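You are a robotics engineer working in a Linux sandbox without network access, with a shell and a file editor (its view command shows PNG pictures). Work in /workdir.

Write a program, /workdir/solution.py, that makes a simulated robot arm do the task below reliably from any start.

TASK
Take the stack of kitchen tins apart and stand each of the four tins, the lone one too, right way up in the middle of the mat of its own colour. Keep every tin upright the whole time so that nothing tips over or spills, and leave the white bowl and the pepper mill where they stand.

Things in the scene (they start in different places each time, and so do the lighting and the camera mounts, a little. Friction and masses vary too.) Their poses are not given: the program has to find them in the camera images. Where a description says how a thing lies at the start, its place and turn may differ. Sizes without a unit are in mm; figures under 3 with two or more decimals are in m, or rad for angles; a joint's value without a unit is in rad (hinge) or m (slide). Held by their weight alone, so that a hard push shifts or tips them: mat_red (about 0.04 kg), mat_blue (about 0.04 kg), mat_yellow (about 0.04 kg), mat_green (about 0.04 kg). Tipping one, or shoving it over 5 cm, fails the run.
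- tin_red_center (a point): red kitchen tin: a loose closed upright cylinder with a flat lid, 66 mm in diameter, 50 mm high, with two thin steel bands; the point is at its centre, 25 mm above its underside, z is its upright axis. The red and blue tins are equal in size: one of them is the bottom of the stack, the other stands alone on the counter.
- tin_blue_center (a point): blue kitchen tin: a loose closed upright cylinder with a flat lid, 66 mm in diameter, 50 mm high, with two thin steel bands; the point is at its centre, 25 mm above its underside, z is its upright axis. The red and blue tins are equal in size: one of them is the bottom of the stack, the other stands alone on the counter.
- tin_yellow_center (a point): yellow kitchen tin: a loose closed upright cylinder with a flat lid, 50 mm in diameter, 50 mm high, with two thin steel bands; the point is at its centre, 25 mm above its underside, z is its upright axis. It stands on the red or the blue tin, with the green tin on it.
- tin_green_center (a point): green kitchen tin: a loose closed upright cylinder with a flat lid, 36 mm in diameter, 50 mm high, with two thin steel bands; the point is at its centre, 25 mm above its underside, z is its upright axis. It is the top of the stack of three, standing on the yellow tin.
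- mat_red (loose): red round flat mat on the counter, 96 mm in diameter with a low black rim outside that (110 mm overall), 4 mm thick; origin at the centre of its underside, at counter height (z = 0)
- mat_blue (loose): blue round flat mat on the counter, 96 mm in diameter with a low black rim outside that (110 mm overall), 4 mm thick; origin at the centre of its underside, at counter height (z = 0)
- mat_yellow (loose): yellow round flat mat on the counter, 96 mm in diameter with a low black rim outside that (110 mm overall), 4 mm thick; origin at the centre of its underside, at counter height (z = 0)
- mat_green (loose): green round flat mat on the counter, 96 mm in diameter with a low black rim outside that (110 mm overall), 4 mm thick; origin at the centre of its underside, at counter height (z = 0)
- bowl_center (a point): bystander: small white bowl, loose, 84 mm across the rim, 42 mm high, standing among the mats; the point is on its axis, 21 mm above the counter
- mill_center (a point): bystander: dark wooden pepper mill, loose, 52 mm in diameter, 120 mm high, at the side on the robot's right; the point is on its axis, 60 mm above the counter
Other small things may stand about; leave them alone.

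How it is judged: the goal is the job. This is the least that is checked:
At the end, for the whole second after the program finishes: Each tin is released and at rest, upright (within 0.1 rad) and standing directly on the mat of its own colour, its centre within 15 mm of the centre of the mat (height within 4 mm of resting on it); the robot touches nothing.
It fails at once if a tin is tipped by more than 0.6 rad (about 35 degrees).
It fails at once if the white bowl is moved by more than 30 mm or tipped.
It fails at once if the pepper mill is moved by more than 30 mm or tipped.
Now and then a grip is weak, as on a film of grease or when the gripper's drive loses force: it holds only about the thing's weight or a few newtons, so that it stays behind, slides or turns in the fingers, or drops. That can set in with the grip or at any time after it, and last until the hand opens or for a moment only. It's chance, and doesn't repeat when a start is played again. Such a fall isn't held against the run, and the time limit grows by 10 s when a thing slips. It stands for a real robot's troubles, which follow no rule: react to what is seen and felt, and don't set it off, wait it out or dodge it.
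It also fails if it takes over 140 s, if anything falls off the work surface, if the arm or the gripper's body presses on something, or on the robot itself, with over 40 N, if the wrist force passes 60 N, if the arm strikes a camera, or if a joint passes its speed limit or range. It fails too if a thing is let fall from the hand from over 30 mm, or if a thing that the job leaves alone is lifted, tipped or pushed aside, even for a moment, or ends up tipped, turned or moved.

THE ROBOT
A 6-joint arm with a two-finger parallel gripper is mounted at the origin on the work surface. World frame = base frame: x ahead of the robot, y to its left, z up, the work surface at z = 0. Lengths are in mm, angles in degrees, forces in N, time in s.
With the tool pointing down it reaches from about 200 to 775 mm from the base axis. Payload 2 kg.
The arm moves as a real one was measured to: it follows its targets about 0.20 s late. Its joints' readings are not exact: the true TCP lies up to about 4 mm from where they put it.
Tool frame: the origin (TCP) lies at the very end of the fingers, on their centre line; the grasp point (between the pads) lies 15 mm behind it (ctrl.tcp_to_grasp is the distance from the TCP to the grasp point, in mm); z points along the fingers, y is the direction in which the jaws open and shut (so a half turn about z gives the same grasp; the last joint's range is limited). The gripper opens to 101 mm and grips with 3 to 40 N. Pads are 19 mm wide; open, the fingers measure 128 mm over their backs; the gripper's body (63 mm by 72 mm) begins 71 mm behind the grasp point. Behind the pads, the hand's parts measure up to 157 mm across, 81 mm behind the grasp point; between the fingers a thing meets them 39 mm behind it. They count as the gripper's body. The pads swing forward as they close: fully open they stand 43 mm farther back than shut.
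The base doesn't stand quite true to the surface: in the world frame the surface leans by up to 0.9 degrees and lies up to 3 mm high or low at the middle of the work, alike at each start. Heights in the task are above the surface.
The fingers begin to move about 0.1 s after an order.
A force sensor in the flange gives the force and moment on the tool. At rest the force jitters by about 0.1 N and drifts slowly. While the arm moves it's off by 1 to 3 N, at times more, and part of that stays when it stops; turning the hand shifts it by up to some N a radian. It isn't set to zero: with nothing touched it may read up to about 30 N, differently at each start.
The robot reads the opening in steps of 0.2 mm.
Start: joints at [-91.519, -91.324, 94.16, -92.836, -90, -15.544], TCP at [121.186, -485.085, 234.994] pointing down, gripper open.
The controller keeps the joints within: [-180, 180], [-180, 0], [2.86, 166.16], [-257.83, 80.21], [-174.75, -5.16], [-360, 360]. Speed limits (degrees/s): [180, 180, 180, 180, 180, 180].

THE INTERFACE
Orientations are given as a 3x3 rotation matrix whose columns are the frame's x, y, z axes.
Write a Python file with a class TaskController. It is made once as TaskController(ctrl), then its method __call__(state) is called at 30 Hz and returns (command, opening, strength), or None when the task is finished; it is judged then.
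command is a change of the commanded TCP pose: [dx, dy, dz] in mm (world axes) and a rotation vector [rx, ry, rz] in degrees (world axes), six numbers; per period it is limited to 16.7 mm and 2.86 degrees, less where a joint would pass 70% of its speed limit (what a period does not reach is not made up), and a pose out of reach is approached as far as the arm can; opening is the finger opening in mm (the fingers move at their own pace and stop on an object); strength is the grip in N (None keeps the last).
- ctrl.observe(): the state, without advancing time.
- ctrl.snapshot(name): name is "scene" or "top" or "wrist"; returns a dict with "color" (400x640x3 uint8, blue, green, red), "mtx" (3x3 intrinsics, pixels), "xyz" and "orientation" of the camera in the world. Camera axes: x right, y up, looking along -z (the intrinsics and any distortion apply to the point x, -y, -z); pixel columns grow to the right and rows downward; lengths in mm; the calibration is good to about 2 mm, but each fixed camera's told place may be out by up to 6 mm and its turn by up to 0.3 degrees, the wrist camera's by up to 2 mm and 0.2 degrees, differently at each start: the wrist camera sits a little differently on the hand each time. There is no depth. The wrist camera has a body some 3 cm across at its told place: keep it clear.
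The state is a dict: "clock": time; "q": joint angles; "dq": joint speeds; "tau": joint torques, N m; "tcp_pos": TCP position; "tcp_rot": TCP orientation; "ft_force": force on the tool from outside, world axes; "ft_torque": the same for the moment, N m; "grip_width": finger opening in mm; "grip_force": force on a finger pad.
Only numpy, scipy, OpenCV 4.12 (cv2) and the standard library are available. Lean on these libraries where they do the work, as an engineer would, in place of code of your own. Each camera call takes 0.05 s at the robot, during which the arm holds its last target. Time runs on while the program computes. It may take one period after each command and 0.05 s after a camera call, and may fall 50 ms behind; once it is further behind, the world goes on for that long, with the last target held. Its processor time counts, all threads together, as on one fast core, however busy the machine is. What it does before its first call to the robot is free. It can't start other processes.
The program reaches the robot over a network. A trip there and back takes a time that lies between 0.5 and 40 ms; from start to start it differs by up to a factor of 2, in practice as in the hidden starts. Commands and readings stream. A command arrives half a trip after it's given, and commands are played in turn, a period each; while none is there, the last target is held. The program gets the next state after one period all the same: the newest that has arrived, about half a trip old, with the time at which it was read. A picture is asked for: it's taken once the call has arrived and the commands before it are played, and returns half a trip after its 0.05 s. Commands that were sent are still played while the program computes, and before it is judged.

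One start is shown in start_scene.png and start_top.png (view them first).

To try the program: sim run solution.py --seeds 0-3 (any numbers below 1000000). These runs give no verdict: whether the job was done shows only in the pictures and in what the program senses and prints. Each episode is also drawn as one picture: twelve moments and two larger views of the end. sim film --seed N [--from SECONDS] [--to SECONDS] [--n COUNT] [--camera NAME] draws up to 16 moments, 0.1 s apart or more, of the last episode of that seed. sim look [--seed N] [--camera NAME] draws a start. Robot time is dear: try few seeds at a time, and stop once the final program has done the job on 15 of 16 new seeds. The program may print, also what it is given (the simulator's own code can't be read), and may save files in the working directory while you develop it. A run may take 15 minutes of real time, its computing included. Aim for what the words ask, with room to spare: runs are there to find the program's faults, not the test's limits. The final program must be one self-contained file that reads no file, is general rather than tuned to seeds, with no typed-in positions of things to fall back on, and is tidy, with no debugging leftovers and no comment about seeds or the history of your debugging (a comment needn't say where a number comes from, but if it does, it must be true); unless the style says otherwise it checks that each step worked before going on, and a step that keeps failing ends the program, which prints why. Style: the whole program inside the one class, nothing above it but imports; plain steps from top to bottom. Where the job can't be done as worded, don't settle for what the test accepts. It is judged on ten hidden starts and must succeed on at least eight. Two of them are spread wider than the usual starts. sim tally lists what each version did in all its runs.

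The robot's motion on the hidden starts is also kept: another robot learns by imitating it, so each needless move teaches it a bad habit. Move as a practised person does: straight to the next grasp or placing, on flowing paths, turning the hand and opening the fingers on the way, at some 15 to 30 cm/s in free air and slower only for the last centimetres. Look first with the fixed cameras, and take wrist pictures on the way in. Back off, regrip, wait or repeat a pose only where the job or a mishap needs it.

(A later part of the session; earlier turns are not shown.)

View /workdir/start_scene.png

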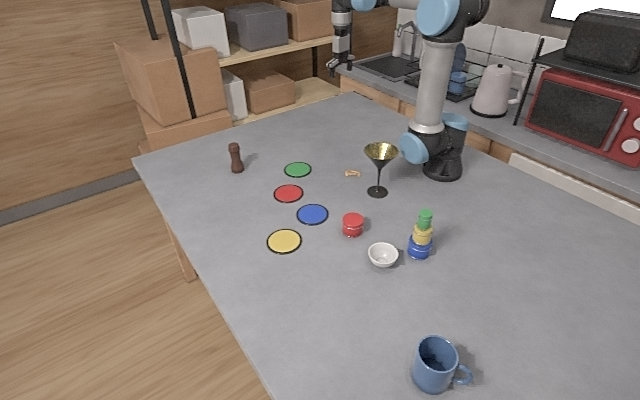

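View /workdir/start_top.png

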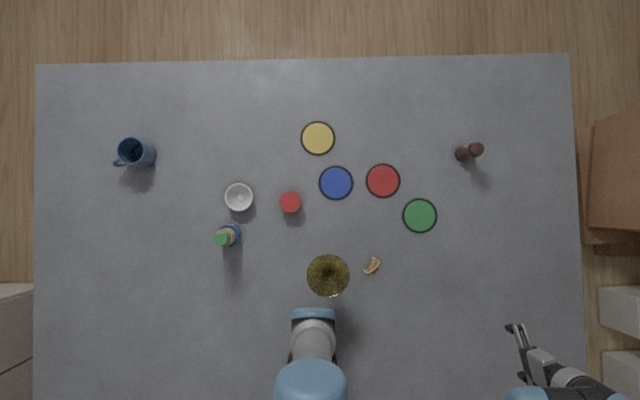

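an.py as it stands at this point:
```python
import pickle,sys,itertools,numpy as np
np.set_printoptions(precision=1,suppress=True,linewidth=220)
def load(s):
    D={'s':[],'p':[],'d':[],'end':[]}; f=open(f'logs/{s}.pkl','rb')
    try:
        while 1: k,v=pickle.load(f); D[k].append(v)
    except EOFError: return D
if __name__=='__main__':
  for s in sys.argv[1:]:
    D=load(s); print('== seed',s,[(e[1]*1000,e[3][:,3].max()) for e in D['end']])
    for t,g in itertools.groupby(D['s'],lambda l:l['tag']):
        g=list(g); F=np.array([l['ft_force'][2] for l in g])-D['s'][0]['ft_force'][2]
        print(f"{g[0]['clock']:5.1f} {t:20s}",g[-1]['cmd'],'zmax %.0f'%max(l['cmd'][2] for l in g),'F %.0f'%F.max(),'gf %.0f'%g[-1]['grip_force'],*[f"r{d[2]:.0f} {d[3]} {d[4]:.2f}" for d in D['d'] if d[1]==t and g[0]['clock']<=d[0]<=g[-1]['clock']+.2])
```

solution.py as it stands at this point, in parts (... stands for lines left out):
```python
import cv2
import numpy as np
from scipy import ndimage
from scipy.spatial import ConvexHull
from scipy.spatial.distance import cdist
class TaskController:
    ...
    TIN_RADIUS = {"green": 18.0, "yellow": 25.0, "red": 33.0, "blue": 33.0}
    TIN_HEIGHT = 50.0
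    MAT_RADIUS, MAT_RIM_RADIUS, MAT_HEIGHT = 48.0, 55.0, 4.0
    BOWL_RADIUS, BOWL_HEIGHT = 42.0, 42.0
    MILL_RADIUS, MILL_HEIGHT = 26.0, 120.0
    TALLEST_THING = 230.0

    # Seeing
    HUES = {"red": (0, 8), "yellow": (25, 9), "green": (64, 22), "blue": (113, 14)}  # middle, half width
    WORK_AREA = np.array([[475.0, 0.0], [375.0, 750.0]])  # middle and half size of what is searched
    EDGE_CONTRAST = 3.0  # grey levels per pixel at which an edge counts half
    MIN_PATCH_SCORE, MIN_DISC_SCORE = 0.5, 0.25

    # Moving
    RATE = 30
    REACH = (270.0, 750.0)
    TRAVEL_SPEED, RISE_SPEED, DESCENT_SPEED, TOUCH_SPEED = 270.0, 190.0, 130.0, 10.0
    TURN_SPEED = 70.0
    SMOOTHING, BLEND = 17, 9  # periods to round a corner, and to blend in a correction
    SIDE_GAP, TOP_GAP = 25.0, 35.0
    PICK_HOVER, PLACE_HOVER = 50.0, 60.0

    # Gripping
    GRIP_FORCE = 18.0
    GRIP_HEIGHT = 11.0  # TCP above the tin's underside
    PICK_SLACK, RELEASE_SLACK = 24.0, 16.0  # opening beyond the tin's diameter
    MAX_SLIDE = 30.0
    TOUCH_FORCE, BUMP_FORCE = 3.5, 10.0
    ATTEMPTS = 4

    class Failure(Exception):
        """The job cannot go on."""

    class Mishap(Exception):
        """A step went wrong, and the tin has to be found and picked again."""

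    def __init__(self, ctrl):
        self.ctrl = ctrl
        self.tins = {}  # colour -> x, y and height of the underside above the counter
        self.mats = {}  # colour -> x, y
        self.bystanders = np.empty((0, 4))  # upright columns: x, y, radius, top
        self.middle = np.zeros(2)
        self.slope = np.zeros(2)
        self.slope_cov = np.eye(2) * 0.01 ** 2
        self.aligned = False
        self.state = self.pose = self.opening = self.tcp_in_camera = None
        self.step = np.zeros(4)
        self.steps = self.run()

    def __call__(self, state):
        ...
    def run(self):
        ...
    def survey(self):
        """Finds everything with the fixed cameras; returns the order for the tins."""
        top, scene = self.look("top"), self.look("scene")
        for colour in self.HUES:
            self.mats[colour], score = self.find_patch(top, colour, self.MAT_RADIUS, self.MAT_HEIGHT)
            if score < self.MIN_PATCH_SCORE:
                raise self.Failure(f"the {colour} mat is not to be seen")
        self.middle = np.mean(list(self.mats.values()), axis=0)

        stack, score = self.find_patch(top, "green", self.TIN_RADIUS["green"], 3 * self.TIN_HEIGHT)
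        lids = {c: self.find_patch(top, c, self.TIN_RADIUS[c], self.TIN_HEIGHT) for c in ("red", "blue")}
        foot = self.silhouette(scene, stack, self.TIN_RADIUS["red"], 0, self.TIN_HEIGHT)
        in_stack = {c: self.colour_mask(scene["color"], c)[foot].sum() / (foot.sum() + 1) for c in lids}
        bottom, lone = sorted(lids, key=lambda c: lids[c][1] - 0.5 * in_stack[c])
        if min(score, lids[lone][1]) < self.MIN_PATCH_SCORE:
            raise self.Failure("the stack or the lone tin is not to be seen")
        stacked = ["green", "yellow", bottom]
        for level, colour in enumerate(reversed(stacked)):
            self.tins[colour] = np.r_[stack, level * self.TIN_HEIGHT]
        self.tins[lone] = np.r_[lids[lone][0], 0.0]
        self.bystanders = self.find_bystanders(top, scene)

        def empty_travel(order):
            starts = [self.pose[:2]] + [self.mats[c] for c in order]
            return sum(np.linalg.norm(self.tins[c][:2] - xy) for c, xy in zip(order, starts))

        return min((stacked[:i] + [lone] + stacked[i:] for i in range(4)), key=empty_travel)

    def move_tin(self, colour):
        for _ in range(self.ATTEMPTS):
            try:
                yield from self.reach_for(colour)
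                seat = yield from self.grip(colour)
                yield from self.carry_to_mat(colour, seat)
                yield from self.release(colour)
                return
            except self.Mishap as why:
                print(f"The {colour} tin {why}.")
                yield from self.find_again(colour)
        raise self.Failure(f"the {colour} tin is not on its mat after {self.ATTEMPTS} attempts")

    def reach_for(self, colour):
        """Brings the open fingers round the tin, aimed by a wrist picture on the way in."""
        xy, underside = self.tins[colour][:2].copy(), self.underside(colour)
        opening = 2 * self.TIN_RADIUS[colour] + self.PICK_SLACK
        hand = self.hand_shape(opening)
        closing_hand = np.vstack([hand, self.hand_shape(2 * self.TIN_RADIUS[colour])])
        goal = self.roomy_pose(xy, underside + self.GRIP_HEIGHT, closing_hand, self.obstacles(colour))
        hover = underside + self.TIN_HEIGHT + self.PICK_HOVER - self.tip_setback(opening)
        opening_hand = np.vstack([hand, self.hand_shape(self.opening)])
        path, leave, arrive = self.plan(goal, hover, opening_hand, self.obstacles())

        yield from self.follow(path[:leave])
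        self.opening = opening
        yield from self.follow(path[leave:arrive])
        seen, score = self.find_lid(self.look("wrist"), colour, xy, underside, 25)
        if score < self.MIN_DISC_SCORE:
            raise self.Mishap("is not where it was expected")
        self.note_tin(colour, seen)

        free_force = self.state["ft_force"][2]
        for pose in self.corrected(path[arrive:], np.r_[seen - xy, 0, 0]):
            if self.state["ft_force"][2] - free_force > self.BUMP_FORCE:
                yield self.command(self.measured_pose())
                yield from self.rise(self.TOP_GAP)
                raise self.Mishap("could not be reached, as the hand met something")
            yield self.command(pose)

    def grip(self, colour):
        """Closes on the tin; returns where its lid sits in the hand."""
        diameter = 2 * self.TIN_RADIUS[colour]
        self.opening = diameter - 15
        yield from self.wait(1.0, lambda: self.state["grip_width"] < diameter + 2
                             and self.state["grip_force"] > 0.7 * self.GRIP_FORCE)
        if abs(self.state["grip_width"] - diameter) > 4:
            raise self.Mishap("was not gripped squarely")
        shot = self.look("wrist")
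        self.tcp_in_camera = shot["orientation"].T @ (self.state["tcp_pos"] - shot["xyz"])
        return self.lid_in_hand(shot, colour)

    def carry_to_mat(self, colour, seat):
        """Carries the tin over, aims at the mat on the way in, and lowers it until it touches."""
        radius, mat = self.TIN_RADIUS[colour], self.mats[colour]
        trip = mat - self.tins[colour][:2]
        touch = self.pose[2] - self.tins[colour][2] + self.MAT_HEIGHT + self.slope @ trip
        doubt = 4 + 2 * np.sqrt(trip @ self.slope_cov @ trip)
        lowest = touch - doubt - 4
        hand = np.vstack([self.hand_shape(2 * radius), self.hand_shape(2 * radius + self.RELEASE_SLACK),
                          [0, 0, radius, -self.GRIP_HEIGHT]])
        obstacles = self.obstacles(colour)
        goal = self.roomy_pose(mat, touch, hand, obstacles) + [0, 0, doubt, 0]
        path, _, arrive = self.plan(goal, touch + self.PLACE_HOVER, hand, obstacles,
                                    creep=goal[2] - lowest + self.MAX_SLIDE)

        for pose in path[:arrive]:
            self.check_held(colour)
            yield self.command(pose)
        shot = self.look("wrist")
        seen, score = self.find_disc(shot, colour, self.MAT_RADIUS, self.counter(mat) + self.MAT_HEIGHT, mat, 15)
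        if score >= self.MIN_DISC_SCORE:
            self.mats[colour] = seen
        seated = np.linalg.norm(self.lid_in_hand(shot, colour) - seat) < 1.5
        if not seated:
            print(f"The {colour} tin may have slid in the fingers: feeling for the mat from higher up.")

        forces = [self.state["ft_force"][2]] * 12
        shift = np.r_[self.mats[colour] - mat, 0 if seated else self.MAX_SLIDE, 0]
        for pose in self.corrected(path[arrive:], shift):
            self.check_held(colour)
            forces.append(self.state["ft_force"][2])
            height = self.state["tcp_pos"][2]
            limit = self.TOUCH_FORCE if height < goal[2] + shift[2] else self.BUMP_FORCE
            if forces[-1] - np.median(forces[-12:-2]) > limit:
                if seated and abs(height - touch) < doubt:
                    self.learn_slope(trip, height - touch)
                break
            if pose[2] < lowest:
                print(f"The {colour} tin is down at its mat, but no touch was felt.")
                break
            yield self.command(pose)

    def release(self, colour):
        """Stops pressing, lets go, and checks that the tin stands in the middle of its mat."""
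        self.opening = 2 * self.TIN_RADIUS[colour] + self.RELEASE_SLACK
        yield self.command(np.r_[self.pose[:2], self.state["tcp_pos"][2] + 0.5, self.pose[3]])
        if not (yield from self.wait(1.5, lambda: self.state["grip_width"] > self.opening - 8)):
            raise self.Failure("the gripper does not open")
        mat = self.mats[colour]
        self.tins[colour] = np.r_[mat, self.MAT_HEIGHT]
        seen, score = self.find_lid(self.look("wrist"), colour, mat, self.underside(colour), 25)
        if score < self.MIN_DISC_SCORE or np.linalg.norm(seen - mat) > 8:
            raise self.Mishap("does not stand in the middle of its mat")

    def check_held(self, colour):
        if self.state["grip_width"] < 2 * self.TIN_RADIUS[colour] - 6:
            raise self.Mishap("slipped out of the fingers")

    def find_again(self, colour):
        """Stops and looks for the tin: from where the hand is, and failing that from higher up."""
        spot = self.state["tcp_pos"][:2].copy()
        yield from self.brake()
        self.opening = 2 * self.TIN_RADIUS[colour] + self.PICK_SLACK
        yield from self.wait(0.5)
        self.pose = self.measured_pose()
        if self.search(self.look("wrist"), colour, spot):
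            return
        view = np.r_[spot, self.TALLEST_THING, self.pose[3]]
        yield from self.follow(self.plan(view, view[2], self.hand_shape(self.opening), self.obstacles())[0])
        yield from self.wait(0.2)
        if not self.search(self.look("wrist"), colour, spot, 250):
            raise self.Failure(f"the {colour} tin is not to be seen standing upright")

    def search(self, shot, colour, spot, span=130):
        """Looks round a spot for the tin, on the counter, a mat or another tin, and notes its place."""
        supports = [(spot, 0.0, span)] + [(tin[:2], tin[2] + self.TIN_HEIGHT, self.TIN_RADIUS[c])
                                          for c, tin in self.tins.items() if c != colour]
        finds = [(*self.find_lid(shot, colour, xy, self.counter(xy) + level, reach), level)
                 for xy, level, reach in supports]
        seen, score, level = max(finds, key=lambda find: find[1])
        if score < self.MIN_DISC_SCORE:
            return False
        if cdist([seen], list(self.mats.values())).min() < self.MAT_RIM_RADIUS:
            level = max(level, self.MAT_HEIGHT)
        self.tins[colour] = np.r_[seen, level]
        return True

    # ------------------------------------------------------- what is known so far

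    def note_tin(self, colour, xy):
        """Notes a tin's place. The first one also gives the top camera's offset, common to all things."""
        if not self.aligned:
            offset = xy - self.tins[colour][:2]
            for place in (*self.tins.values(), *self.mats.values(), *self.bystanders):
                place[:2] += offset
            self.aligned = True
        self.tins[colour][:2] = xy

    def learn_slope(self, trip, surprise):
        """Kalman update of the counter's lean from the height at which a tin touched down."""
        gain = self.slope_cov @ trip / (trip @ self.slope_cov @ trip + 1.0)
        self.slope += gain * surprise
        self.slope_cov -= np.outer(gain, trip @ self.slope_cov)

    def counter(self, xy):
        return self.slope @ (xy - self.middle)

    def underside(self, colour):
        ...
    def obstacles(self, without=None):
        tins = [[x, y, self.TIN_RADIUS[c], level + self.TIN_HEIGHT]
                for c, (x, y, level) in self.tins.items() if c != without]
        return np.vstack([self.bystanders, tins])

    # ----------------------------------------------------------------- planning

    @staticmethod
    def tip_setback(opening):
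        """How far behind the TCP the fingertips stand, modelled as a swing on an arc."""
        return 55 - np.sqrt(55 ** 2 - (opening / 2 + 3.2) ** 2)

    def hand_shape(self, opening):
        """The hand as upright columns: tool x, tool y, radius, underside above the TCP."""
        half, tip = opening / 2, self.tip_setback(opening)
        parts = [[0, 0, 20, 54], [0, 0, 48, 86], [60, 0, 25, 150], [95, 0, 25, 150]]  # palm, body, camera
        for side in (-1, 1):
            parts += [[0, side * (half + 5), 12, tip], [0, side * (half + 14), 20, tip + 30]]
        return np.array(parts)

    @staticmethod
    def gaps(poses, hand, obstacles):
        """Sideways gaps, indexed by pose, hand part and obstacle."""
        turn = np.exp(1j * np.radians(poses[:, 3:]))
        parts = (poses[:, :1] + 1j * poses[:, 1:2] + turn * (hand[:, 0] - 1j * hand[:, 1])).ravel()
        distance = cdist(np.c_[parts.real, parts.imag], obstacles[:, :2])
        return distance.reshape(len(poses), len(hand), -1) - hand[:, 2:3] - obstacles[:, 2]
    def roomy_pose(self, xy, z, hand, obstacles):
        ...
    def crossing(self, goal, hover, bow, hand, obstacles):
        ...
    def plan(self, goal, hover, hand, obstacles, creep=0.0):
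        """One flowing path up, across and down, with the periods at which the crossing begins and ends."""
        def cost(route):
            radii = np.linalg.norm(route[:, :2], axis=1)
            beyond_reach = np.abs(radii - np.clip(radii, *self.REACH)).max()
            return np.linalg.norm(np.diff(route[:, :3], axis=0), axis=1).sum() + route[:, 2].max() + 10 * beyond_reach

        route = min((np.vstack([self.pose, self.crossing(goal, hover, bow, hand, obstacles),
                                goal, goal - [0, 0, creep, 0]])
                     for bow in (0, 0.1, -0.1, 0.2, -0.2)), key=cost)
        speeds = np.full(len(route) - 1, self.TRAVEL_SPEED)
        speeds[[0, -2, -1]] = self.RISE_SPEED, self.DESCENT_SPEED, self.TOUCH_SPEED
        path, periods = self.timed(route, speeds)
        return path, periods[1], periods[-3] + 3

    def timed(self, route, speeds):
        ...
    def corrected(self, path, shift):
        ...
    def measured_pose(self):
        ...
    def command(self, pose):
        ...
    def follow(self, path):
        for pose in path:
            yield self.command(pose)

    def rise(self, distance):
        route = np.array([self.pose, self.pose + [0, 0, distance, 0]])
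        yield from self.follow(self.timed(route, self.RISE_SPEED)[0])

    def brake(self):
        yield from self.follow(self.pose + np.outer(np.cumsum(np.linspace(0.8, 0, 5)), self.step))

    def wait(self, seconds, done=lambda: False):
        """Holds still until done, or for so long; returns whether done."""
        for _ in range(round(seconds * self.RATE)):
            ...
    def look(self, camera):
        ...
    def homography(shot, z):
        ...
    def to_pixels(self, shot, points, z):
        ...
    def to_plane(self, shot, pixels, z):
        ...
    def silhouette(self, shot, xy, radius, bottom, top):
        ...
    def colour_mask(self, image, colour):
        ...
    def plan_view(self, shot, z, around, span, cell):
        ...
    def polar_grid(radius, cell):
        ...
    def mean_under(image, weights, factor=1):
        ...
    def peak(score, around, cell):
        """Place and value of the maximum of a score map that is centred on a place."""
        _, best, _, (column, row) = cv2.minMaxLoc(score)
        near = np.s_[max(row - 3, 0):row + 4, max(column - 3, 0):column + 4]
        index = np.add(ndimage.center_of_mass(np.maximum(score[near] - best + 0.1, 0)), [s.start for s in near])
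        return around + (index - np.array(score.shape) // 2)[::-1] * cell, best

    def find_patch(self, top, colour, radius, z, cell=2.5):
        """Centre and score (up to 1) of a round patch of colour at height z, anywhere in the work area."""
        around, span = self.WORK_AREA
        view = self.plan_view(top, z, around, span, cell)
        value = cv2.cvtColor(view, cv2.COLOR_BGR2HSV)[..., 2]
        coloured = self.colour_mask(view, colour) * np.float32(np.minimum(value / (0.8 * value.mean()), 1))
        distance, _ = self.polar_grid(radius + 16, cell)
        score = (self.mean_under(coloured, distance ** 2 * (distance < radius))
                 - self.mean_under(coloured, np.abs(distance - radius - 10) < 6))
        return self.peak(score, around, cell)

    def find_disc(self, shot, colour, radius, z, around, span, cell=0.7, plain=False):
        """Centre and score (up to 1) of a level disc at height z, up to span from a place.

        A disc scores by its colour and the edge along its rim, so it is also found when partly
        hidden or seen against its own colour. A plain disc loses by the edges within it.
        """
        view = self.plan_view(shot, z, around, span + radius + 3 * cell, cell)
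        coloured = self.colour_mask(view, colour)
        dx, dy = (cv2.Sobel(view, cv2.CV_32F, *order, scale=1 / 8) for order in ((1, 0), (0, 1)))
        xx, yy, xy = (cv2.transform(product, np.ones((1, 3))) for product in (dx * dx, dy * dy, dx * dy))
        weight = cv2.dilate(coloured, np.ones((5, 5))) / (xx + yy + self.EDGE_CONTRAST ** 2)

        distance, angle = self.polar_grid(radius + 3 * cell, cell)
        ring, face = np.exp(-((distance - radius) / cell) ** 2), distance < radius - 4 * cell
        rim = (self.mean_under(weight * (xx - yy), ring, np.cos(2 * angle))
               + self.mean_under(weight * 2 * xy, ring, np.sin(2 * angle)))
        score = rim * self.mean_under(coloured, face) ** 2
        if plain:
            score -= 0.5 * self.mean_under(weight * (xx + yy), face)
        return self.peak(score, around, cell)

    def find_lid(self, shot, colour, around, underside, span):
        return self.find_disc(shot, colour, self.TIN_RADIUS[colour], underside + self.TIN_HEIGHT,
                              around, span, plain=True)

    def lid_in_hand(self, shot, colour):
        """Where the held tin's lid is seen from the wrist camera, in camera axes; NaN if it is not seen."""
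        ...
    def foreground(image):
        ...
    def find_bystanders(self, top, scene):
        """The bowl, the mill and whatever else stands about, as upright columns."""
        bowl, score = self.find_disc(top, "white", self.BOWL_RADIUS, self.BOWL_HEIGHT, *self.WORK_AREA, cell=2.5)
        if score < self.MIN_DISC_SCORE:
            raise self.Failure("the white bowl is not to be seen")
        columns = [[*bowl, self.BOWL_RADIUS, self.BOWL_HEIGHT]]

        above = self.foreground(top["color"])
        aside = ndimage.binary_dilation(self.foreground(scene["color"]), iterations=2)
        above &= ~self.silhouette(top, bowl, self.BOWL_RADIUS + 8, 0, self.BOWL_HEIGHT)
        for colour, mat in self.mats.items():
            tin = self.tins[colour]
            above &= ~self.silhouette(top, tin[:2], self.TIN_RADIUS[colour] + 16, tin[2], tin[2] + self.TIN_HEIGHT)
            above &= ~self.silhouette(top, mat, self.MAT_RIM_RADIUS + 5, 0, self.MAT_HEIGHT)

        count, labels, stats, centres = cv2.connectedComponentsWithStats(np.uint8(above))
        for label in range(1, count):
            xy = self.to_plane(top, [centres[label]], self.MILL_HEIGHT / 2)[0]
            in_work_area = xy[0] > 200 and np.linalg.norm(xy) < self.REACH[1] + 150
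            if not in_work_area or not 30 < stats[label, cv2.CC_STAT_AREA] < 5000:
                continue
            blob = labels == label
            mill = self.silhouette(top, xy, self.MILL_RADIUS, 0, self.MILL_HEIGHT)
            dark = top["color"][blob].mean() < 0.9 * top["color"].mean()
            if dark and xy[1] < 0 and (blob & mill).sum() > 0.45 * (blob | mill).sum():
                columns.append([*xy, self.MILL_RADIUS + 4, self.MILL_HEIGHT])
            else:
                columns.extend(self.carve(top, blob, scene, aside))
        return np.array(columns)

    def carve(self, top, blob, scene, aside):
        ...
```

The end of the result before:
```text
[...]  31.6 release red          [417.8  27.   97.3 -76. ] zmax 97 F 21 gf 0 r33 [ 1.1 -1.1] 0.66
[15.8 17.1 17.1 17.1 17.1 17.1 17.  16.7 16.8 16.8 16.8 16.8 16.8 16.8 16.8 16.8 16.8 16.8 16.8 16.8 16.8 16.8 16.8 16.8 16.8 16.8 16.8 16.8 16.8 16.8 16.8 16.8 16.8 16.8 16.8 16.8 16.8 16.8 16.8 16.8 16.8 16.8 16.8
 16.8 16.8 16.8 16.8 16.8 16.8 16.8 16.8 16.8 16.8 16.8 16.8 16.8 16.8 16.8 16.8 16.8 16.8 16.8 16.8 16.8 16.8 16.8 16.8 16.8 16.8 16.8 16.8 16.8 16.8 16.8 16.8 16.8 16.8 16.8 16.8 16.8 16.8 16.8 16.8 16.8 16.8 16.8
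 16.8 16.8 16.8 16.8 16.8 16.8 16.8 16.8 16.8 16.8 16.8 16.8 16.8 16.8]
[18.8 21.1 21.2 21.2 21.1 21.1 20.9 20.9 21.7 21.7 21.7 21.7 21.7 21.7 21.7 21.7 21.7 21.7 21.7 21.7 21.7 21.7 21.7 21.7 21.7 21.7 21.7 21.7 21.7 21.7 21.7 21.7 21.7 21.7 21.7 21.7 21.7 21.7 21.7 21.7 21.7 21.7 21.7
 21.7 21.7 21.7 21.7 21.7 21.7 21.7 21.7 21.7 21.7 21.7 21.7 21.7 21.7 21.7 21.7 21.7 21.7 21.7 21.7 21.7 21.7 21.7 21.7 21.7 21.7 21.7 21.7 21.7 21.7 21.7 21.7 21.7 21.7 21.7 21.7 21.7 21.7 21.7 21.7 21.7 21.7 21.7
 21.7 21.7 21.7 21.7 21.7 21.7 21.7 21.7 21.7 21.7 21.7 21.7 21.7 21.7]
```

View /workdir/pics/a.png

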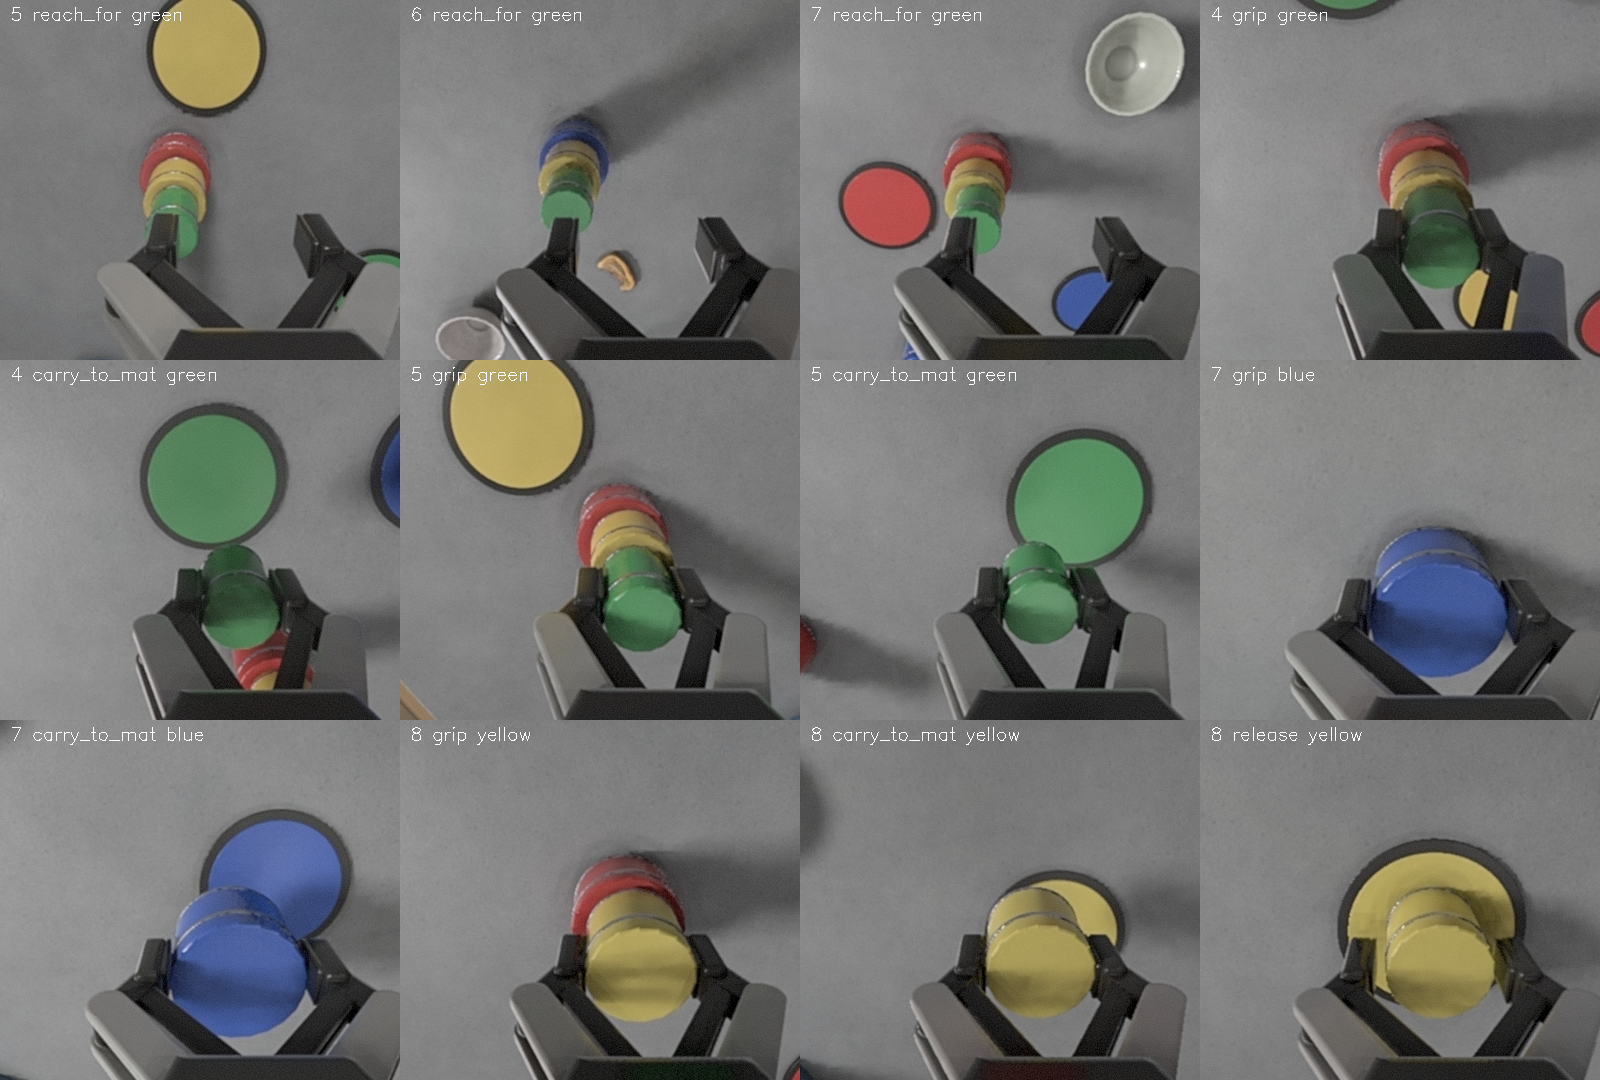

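```bash
cd /workdir; python3 -c "
from an import *
import cv2
for s,c in ((7,'green'),(7,'yellow'),(6,'green'),(6,'red'),(1,'yellow')):
  D=load(s); f0=D['s'][0]['ft_force'][2]
  g=[l for l in D['s'] if l['tag']=='carry_to_mat '+c]; print(s,c,'gfmin',min(l['grip_force'] for l in g))
  g=g[-40:]+[l for l in D['s'] if l['tag']=='release '+c][:5]
  print(np.array([[l['tcp_pos'][2],l['ft_force'][2]-f0,l['grip_force']] for l in g]).T)
D=load(7)
ims=[p['color'] for p in D['p'] if 'green' in p['tag']][-4:]
cv2.imwrite('pics/a.png',np.hstack([i[:360,120:520] for i in ims]))
"
```

View /workdir/pics/a.png

```text
7 green gfmin 16.213197112083435
[[23.7 23.3 23.  22.6 22.3 21.9 21.6 21.2 20.9 20.6 20.2 19.9 19.6 19.2 18.9 18.6 18.3 18.1 17.8 17.4 17.1 16.8 16.5 16.1 15.8 15.5 15.1 14.8 14.5 14.1 13.8 13.5 13.1 12.8 12.5 12.1 11.8 11.5 11.1 10.8 10.5 10.4 10.3
  10.4 10.4]
 [-0.9 -0.7 -1.1 -1.2 -1.2 -1.3 -1.  -1.  -0.7 -1.1 -1.1 -1.3 -1.  -1.1 -1.1  1.2  1.8  1.6  1.7  1.8  1.7  2.1  2.4  2.3  2.3  2.   2.4  2.6  2.5  2.3  2.3  1.8  2.3  2.2  2.3  2.3  2.6  2.1  2.3  2.3  9.4 11.9 15.
  13.  -0. ]
 [16.8 16.8 16.8 16.8 16.8 16.8 16.8 16.8 16.8 16.8 16.8 16.8 16.8 16.8 16.8 17.1 17.1 17.1 17.1 17.1 17.1 17.1 17.1 17.1 17.1 17.1 17.1 17.1 17.1 17.1 17.1 17.1 17.1 17.1 17.1 17.1 17.1 17.1 17.1 17.1 17.8 18.  18.3
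  18.2  0. ]]
7 yellow gfmin 17.79349386692047
[[91.  90.4 89.7 88.9 88.2 87.4 86.7 85.9 85.1 84.3 83.6 82.8 82.  81.2 80.4 79.6 78.7 77.8 76.6 75.3 70.  68.2 66.6 64.8 62.7 60.2 57.3 54.  50.6 47.1 43.6 40.  36.7 33.5 30.7 28.1 25.9 24.  22.5 21.2 20.4 20.3 20.2
  20.3 20.3]
 [-1.2 -0.7 -1.  -0.8 -1.5 -2.4 -2.3 -1.4 -1.7 -0.8 -1.  -1.3 -1.9 -1.5 -2.1 -1.2 -1.6 -1.6 -2.9 -1.2 -2.2 -1.7 -1.7 -0.8 -0.6 -0.6 -0.6 -0.6 -0.6 -0.3 -0.8 -1.2 -1.2 -1.2 -2.  -2.  -1.9 -1.7 -1.7 -1.2 14.9 22.1 28.7
  24.8  0.7]
 [18.4 18.4 18.4 18.4 18.4 18.4 18.4 18.4 18.4 18.4 18.4 18.4 18.4 18.4 18.4 18.4 18.4 18.4 18.4 18.4 18.4 18.4 18.4 18.4 18.4 18.4 18.4 18.4 18.4 18.4 18.4 18.4 18.4 18.4 18.4 18.4 18.4 18.4 18.4 18.4 19.6 20.3 20.8
  20.4  0. ]]
6 green gfmin 15.77095091342926
[[25.5 25.2 24.9 24.5 24.2 23.9 23.5 23.2 22.9 22.5 22.2 21.9 21.5 21.2 20.9 20.5 20.2 19.9 19.5 19.2 18.9 18.5 18.2 17.9 17.5 17.2 16.9 16.5 16.2 15.9 15.5 15.2 14.9 14.5 14.2 13.9 13.5 13.2 12.9 12.5 12.3 12.1 11.8
  11.7 11.7]
 [-0.5 -0.7 -0.9 -0.4 -0.5 -0.5 -0.4 -0.7 -0.5 -0.3 -0.1 -0.2 -0.4 -0.5 -0.1 -0.  -0.2 -0.5 -0.1 -0.1 -0.2 -0.4 -0.3 -0.2 -0.3 -0.6 -0.6 -0.8 -0.4 -0.7 -0.6 -0.8 -0.5 -0.8 -0.7 -0.9 -0.7 -0.7 -0.7  0.6  3.2  3.1  2.9
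   2.7  0.3]
 [17.1 17.1 17.1 17.1 17.1 17.1 17.1 17.1 17.1 17.1 17.1 17.1 17.1 17.1 17.1 17.1 17.1 17.1 17.1 17.1 17.1 17.1 17.1 17.1 17.1 17.1 17.1 17.1 17.1 17.1 17.1 17.1 17.1 17.1 17.1 17.1 17.1 17.1 17.1 17.1 17.4 17.4 17.4
  17.4  0. ]]
6 red gfmin 18.11694771051407
[[70.9 71.4 71.8 72.3 72.7 73.2 73.5 73.7 73.8 73.6 71.5 70.4 69.3 68.  66.3 64.1 61.6 58.6 55.4 52.  48.6 45.2 41.9 38.9 36.1 33.6 31.5 29.7 28.3 27.  25.9 25.1 24.4 23.8 23.3 22.8 22.4 22.  21.6 21.2 20.9 20.8 20.6
  20.4 20.4]
 [-1.4 -1.7 -1.8 -2.7 -2.6 -1.2 -1.1 -1.1 -1.  -1.9 -1.6 -1.7 -1.2 -0.4 -1.  -1.  -0.7 -1.3 -1.1 -0.5 -1.4 -1.6 -1.2 -1.7 -1.7 -1.9 -1.4 -1.6 -1.2 -1.8 -0.7 -0.9 -1.1 -0.7 -0.8 -1.  -1.1 -1.  -1.1 -1.3  2.6  3.5  3.6
   3.3  0.3]
 [21.3 21.3 21.3 21.3 21.3 21.3 21.3 21.3 21.3 21.3 21.3 21.3 21.3 21.3 21.3 21.3 21.3 21.3 21.3 21.3 21.3 21.3 21.3 21.3 21.3 21.3 21.3 21.3 21.3 21.3 21.3 21.3 21.3 21.3 21.3 21.3 21.3 21.3 21.3 21.3 21.7 21.9 22.1
  22.3  0. ]]
1 yellow gfmin 18.085210025310516
[[67.2 64.8 61.9 58.8 55.4 51.9 48.3 44.7 41.2 37.9 34.8 32.1 29.7 27.6 25.8 24.3 23.1 22.2 21.3 20.6 20.  19.5 19.  18.6 18.2 17.8 17.4 17.  16.7 16.4 16.  15.7 15.3 15.  14.7 14.3 14.  13.7 13.3 13.  12.8 12.7 12.7
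  12.7 12.7]
 [-0.2 -1.  -0.4 -0.6 -1.2 -0.9 -1.2 -1.7 -1.1 -1.  -0.8 -1.8 -1.2 -1.5 -1.4 -1.3 -0.9 -1.1 -0.9 -1.2 -1.  -0.8 -0.7 -0.7 -0.8 -1.  -0.8 -1.  -1.1 -1.2 -0.8 -0.9 -0.8 -1.1 -1.1 -1.  -1.1 -1.  -0.9 -0.8 11.1 16.7 22.6
  19.8 -0.2]
 [18.5 18.5 18.5 18.5 18.5 18.5 18.5 18.5 18.5 18.5 18.5 18.5 18.5 18.5 18.5 18.5 18.5 18.5 18.5 18.5 18.5 18.5 18.5 18.5 18.5 18.5 18.5 18.5 18.5 18.5 18.5 18.5 18.5 18.5 18.5 18.5 18.5 18.5 18.5 18.5 19.5 19.9 20.3
  20.   0. ]]
```

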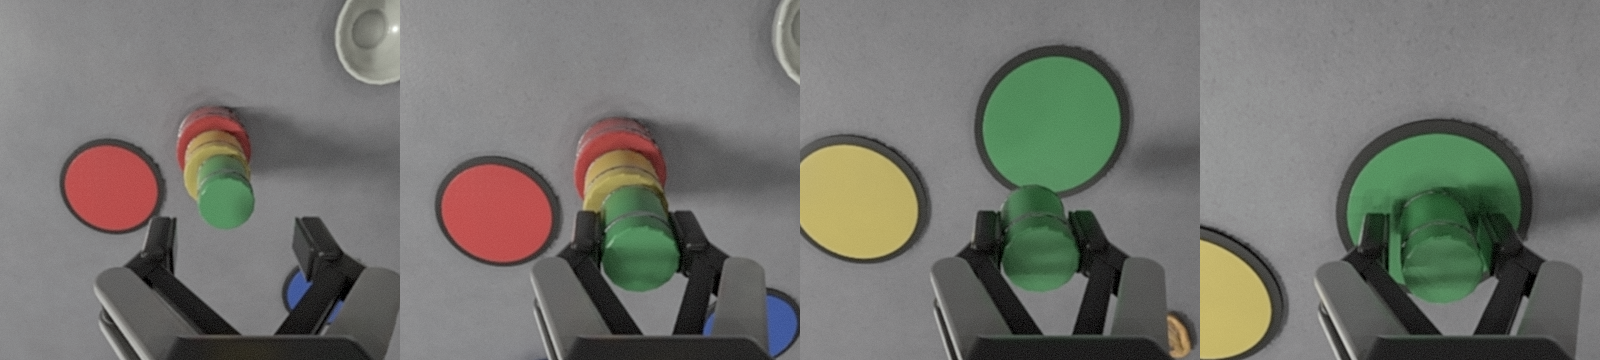

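```bash
cd /workdir; python3 - <<'E'
exec(open('ed.py').read())
between('    def move_tin','    def search(','''    def move_tin(self, colour):
        for _ in range(self.ATTEMPTS):
            try:
                yield from self.reach_for(colour)
                slide = yield from self.grip_and_carry(colour)
                yield from self.release(colour, slide)
                return
            except self.Mishap as why:
                print(f"The {colour} tin {why}.")
                yield from self.find_again(colour)
        raise self.Failure(f"the {colour} tin is not on its mat after {self.ATTEMPTS} attempts")

    def reach_for(self, colour):
        """Brings the open fingers round the tin, aimed by a wrist picture on the way in."""
        xy, underside = self.tins[colour][:2].copy(), self.underside(colour)
        opening = self.PICK_OPENING[colour]
        hand = self.hand_shape(opening, 2 * self.TIN_RADIUS[colour])
        goal = self.roomy_pose(xy, underside + self.GRIP_HEIGHT, hand, self.obstacles(colour))
        hover = underside + self.TIN_HEIGHT + self.HOVER - self.tip_setback(opening)
        path, leave, arrive = self.plan(goal, hover, self.hand_shape(self.opening, opening), self.obstacles())

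        yield from self.follow(path[:leave])
        self.opening = opening
        yield from self.follow(path[leave:arrive])
        seen, score = self.find_lid(self.look("wrist"), colour, xy, underside, 25)
        if score < self.MIN_DISC_SCORE:
            raise self.Mishap("is not where it was expected")
        self.note_tin(colour, seen)

        free_force = self.state["ft_force"][2]
        for pose in self.corrected(path[arrive:], np.r_[seen - xy, 0, 0]):
            if self.state["ft_force"][2] - free_force > self.BUMP_FORCE:
                yield self.stop_pressing()
                yield from self.rise(self.TOP_GAP)
                raise self.Mishap("could not be reached, as the hand met something")
            yield self.command(pose)

    def grip_and_carry(self, colour):
        """Takes the tin to its mat, with a fresh grip if the first gives way before the tin is up."""
        grasp = self.pose
        for _ in range(self.ATTEMPTS):
            try:
                seat = yield from self.grip(colour)
                return (yield from self.carry_to_mat(colour, seat))
            except self.WeakGrip:
                print(f"The grip on the {colour} tin is weak: gripping again.")
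                self.opening = 2 * self.TIN_RADIUS[colour] + self.RELEASE_SLACK
                yield from self.follow(self.corrected([self.pose], grasp - self.pose))
                yield from self.open_fingers(colour)
        raise self.Failure(f"the grip on the {colour} tin stays weak")

    def grip(self, colour):
        """Closes on the tin; returns where the edge of its lid sits in the hand."""
        radius = self.TIN_RADIUS[colour]
        self.opening = 2 * radius - 15
        firm = yield from self.wait(0.8, lambda: self.state["grip_force"] > self.FIRM_FORCE)
        if abs(self.state["grip_width"] - 2 * radius) > 4:
            raise self.Mishap("was not gripped squarely")
        if not firm:
            raise self.WeakGrip
        shot = self.look("wrist")
        self.tcp_in_camera = shot["orientation"].T @ (self.state["tcp_pos"] - shot["xyz"])
        edge = self.lid_edge(shot, colour)
        return edge if abs(edge - radius) < 7 else radius

    def carry_to_mat(self, colour, seat):
        """Carries the tin over and lowers it until it touches; returns how far it slid in the fingers."""
        radius, mat, grasp_height = self.TIN_RADIUS[colour], self.mats[colour], self.pose[2]
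        trip = mat - self.tins[colour][:2]
        touch = grasp_height - self.tins[colour][2] + self.MAT_HEIGHT + self.slope @ trip
        doubt = 4 + 2 * np.sqrt(trip @ self.slope_cov @ trip)
        lowest = touch - doubt - 4
        hand = np.vstack([self.hand_shape(2 * radius, 2 * radius + self.RELEASE_SLACK),
                          [0, 0, radius, -self.GRIP_HEIGHT]])
        obstacles = self.obstacles(colour)
        goal = self.roomy_pose(mat, touch, hand, obstacles) + [0, 0, doubt, 0]
        path, _, arrive = self.plan(goal, goal[2] + self.HOVER, hand, obstacles,
                                    creep=goal[2] - lowest + self.MAX_SLIDE)

        for pose in path[:arrive]:
            if self.state["grip_force"] < self.FIRM_FORCE and self.state["tcp_pos"][2] < grasp_height + 1:
                raise self.WeakGrip
            self.check_held(colour)
            yield self.command(pose)

        shot = self.look("wrist")
        seen, score = self.find_disc(shot, colour, self.MAT_RADIUS, self.counter(mat) + self.MAT_HEIGHT, mat, 18)
        if score >= self.MIN_DISC_SCORE:
            self.mats[colour] = seen
        slide = self.slide_in_hand(shot, colour, seat)
        if slide:
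            print(f"The {colour} tin slid about {slide:.0f} mm in the fingers.")

        shift = np.r_[self.mats[colour] - mat, min(1.5 * slide, self.MAX_SLIDE), 0]
        felt = yield from self.lower(colour, self.corrected(path[arrive:], shift), goal[2] + shift[2], lowest)
        surprise = self.state["tcp_pos"][2] - touch
        if not felt:
            print(f"The {colour} tin is down at its mat, but no touch was felt.")
        elif not slide and abs(surprise) < doubt:
            self.learn_slope(trip, surprise)
        return slide

    def lower(self, colour, path, creep_from, lowest):
        """Follows a path down until the tin touches; returns whether it was felt to."""
        forces = [self.state["ft_force"][2]] * 12
        for pose in path[path[:, 2] > lowest]:
            self.check_held(colour)
            forces.append(self.state["ft_force"][2])
            creeping = self.state["tcp_pos"][2] < creep_from - 1
            if forces[-1] - np.median(forces[-12:-2]) > (self.TOUCH_FORCE if creeping else self.BUMP_FORCE):
                return True
            yield self.command(pose)
        return False

    def release(self, colour, slide):
        """Lets go, and checks that the tin stands in the middle of its mat."""
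        mat, underside = self.mats[colour], self.state["tcp_pos"][2] - self.GRIP_HEIGHT - slide
        yield self.stop_pressing()
        yield from self.open_fingers(colour)
        self.tins[colour] = np.r_[mat, self.MAT_HEIGHT]
        seen, score = self.find_lid(self.look("wrist"), colour, mat, underside, 25)
        if score < self.MIN_DISC_SCORE or np.linalg.norm(seen - mat) > self.CENTRED:
            raise self.Mishap("is not seen in the middle of its mat")

    def open_fingers(self, colour):
        self.opening = 2 * self.TIN_RADIUS[colour] + self.RELEASE_SLACK
        if not (yield from self.wait(1.5, lambda: self.state["grip_width"] > self.opening - 8)):
            raise self.Failure("the gripper does not open")

    def check_held(self, colour):
        if self.state["grip_width"] < 2 * self.TIN_RADIUS[colour] - 6:
            raise self.Mishap("slipped out of the fingers")

    def find_again(self, colour):
        """Stops and looks for the tin: from where the hand is, then from higher up, then with all cameras."""
        spot = self.state["tcp_pos"][:2].copy()
        self.opening = self.PICK_OPENING[colour]
        yield from self.brake()
        yield from self.wait(0.4)
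        self.pose = self.measured_pose()
        if self.search("wrist", colour, spot, 130):
            return
        self.tins[colour][:2] = spot
        view = np.r_[spot, self.tins[colour][2] + 2.5 * self.TIN_HEIGHT, self.pose[3]]
        route = np.vstack([self.pose, self.crossing(view, view[2], 0, self.hand_shape(self.opening), self.obstacles())])
        yield from self.follow(self.timed(route, self.RISE_SPEED)[0])
        if not any(self.search(camera, colour, spot, 250) for camera in ("wrist", "top", "scene")):
            raise self.Failure(f"the {colour} tin is not to be seen standing upright")

''')
between('    def search(','        if cdist([seen]','''    def search(self, camera, colour, spot, span):
        """Looks round a spot for the tin, on the counter, a mat or a wider tin, and notes its place."""
        shot, radius = self.look(camera), self.TIN_RADIUS[colour]
        cell = self.WRIST_CELL if camera == "wrist" else self.FIXED_CELL
        supports = [(spot, 0.0, span)] + [(tin[:2], tin[2] + self.TIN_HEIGHT, self.TIN_RADIUS[c])
                                          for c, tin in self.tins.items()
                                          if c != colour and self.TIN_RADIUS[c] >= radius]
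        finds = [(*self.find_lid(shot, colour, xy, self.counter(xy) + level, reach, cell), level)
                 for xy, level, reach in supports]
        seen, score, level = max(finds, key=lambda find: find[1])
        if score < self.MIN_SEARCH_SCORE:
            return False
''')
rep('''    def __init__''','''    class WeakGrip(Exception):
        """The grip gave way while the tin still stood in its place."""

    def __init__''')
between('    def find_lid(','    @staticmethod\n    def foreground','''    def find_lid(self, shot, colour, around, underside, span, cell=WRIST_CELL):
        return self.find_disc(shot, colour, self.TIN_RADIUS[colour], underside + self.TIN_HEIGHT,
                              around, span, cell, plain=True)

    def gripped_lid(self, shot):
        """Where the middle of a well gripped tin's lid is when a wrist picture is taken."""
        return shot["xyz"] + shot["orientation"] @ self.tcp_in_camera + [0, 0, self.TIN_HEIGHT - self.GRIP_HEIGHT]

    def lid_edge(self, shot, colour):
        """How far beyond the hand's axis the held tin's lid seems to reach, seen from the wrist camera."""
        lid = self.gripped_lid(shot)
        away = (lid - shot["xyz"])[:2]
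        reach = np.arange(-10, self.TIN_RADIUS[colour] + 10, 0.25)
        pixels = self.to_pixels(shot, lid[:2] + np.outer(reach, away / np.linalg.norm(away)), lid[2])
        mask = self.colour_mask(cv2.blur(shot["color"], (9, 3)), colour)
        coloured = ndimage.map_coordinates(mask, pixels.T[::-1], order=1) > 0.5
        return reach[coloured].max(initial=reach[0])

    def slide_in_hand(self, shot, colour, seat):
        """How far the tin has slid down: the lower the lid, the nearer to the camera its edge seems."""
        sight = self.gripped_lid(shot) - shot["xyz"]
        edge = self.lid_edge(shot, colour)
        slide = -sight[2] * (seat - edge) / (np.linalg.norm(sight[:2]) + edge)
        return slide if slide > 2 else 0.0

''')
rep("around, span, cell=0.7, plain","around, span, cell=WRIST_CELL, plain")
rep("radius, z, cell=2.5):","radius, z, cell=FIXED_CELL):")
rep("*self.WORK_AREA, cell=2.5)","*self.WORK_AREA, self.FIXED_CELL)")
rep("    MIN_PATCH_SCORE, MIN_DISC_SCORE = 0.5, 0.25","""    WRIST_CELL, FIXED_CELL = 0.7, 2.5  # mm per pixel of the plan views
    MIN_PATCH_SCORE, MIN_DISC_SCORE, MIN_SEARCH_SCORE = 0.35, 0.18, 0.35""")
rep("    PICK_HOVER, PLACE_HOVER = 50.0, 60.0","    HOVER = 58.0  # the straight way down before a tin or a mat is reached")
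between("    GRIP_FORCE = 18.0","    class Failure",'''    GRIP_FORCE, FIRM_FORCE = 18.0, 12.0
    GRIP_HEIGHT = 13.0  # TCP above the tin's underside
    PICK_OPENING = {"green": 68.0, "yellow": 76.0, "red": 90.0, "blue": 90.0}
    RELEASE_SLACK = 16.0  # opening beyond the tin's diameter
    MAX_SLIDE = 32.0
    TOUCH_FORCE, BUMP_FORCE = 2.0, 8.0
    CENTRED = 9.0
    ATTEMPTS = 5

''')
rep("        self.middle = np.zeros(2)\n","")
rep("        self.middle = np.mean(list(self.mats.values()), axis=0)\n","")
rep("(xy - self.middle)","(xy - self.WORK_AREA[0])")
rep("periods[-3] + 3","periods[-3] + 6")
rep('''with the periods at which the crossing begins and ends."""''','''with the periods at which the hand is up and is over the goal."""''')
between("    def hand_shape","    @staticmethod\n    def gaps",'''    def hand_shape(self, *openings):
        """The hand at these openings, as upright columns: tool x, tool y, radius, underside above the TCP."""
        parts = [[0, 0, 20, 54], [0, 0, 48, 86], [60, 0, 25, 150], [95, 0, 25, 150]]  # palm, body, camera
        for opening in openings:
            half, tip = opening / 2, self.tip_setback(opening)
            for side in (-1, 1):
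                parts += [[0, side * (half + 5), 12, tip], [0, side * (half + 14), 20, tip + 30]]
        return np.array(parts)

''')
rep('''    def brake(self):''','''    def stop_pressing(self):
        """The command that takes the target, which runs ahead of the arm, back to the height reached."""
        back = min(self.state["tcp_pos"][2] + 0.5 - self.pose[2], self.MAX_STEP)
        return self.command(self.pose + [0, 0, back, 0])

    def brake(self):''')
rep("    RATE = 30\n","    RATE, MAX_STEP = 30, 15.0\n")
rep('''        distance, _ = self.polar_grid(radius + 16''','''        if colour in self.mats:
            centre = np.int32((self.mats[colour] - around + span) / cell)
            cv2.circle(coloured, centre.tolist(), int(self.MAT_RIM_RADIUS / cell), 0, cv2.FILLED)
        distance, _ = self.polar_grid(radius + 16''')
rep("at height z, anywhere in the work area.","at height z, other than a known mat.")
rep("        self.tins[colour][:2] = xy\n","        self.tins[colour][:2] = xy\n")
save()
E
OPENBLAS_NUM_THREADS=1 python3 t3.py | tail -4
cat > t4.py <<'E'
from an import *
from solution import TaskController as T
N=[]
for s in sys.argv[1:]:
  D=load(s); t=T(None); o=[]
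  for p in D['p']:
    if p['tag'].startswith('grip'):
      c=p['tag'].split()[1]; t.tcp_in_camera=p['orientation'].T@(p['st']['tcp_pos']-p['xyz']); seat=t.lid_edge(p,c)
    if p['tag'].startswith('carry'): o.append(f"{c} {seat-t.TIN_RADIUS[c]} {seat-t.lid_edge(p,c)} {t.slide_in_hand(p,c,seat):.1f} |")
  print(s,*o)
  for tag,g in itertools.groupby(D['s'],lambda l:l['tag']):
    g=list(g)
    if tag.startswith('carry') and len(g)>40:
      f=np.array([l['ft_force'][2] for l in g]); z=np.array([l['tcp_pos'][2] for l in g])
      d=[f[i]-np.median(f[i-11:i-1]) for i in range(40,len(g)-2) if z[i]<50 and 0<z[i-1]-z[i]<1.0]
      if d:N.append(max(d))
print(np.sort(N))
E
python3 t4.py 0 1 2 3 4 5 6 7 8
```

```text
[0.75 0.78 0.91 0.79 0.57 0.76 0.17 0.09 0.14 0.44 0.   0.06 0.32 0.32 0.  ]
[0.95 0.96 1.   0.97 1.   0.99 0.61 0.38 0.23 0.66 0.62 0.7  0.66 0.65 2.  ]
[0.87 0.86 0.98 0.9  0.88 0.91 0.38 0.27 0.18 0.54 0.33 0.35 0.45 0.48 0.94]
[0.2  0.42 0.73 0.21 0.04 0.19] 0.22999999999999998
0 red 1.25 0.0 0.0 | green 9.75 7.25 8.6 | yellow 1.0 -1.25 0.0 | blue 2.0 0.5 0.0 |
1 green 2.5 0.75 0.0 | blue 2.75 0.0 0.0 | yellow 3.5 0.5 0.0 | red 2.5 0.0 0.0 |
2 blue 2.0 0.0 0.0 | green 1.25 0.0 0.0 | yellow 0.25 0.5 0.0 | red 1.25 0.0 0.0 |
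3 red 1.5 0.25 0.0 | green 0.0 -0.25 0.0 | yellow 2.25 -0.75 0.0 | blue 1.5 0.0 0.0 |
4 blue 2.0 0.0 0.0 | green -0.5 1.25 0.0 | yellow 1.0 0.0 0.0 | red -0.5 0.0 0.0 |
5 blue 9.75 0.0 0.0 | green 0.75 4.25 5.4 | yellow 0.5 0.0 0.0 | red 2.25 0.5 0.0 |
6 green 0.75 -1.0 0.0 | yellow 2.75 0.0 0.0 | red 2.5 0.5 0.0 | blue 3.75 0.0 0.0 |
7 green 0.75 -0.5 0.0 | yellow 0.0 -0.5 0.0 | red 0.75 0.0 0.0 | blue 2.25 0.0 0.0 |
8 blue 1.5 0.25 0.0 | green 0.5 0.0 0.0 | yellow 0.25 2.5 2.9 | red 2.75 0.0 0.0 |
[0.2 0.2 0.2 0.3 0.3 0.3 0.3 0.4 0.4 0.4 0.5 0.5 0.5 0.5 0.5 0.5 0.5 0.5 0.6 0.6 0.6 0.6 0.6 0.7 0.7 0.7 0.8 0.8 0.8 0.8 0.8 0.9 1.  1.2 2.9]
```

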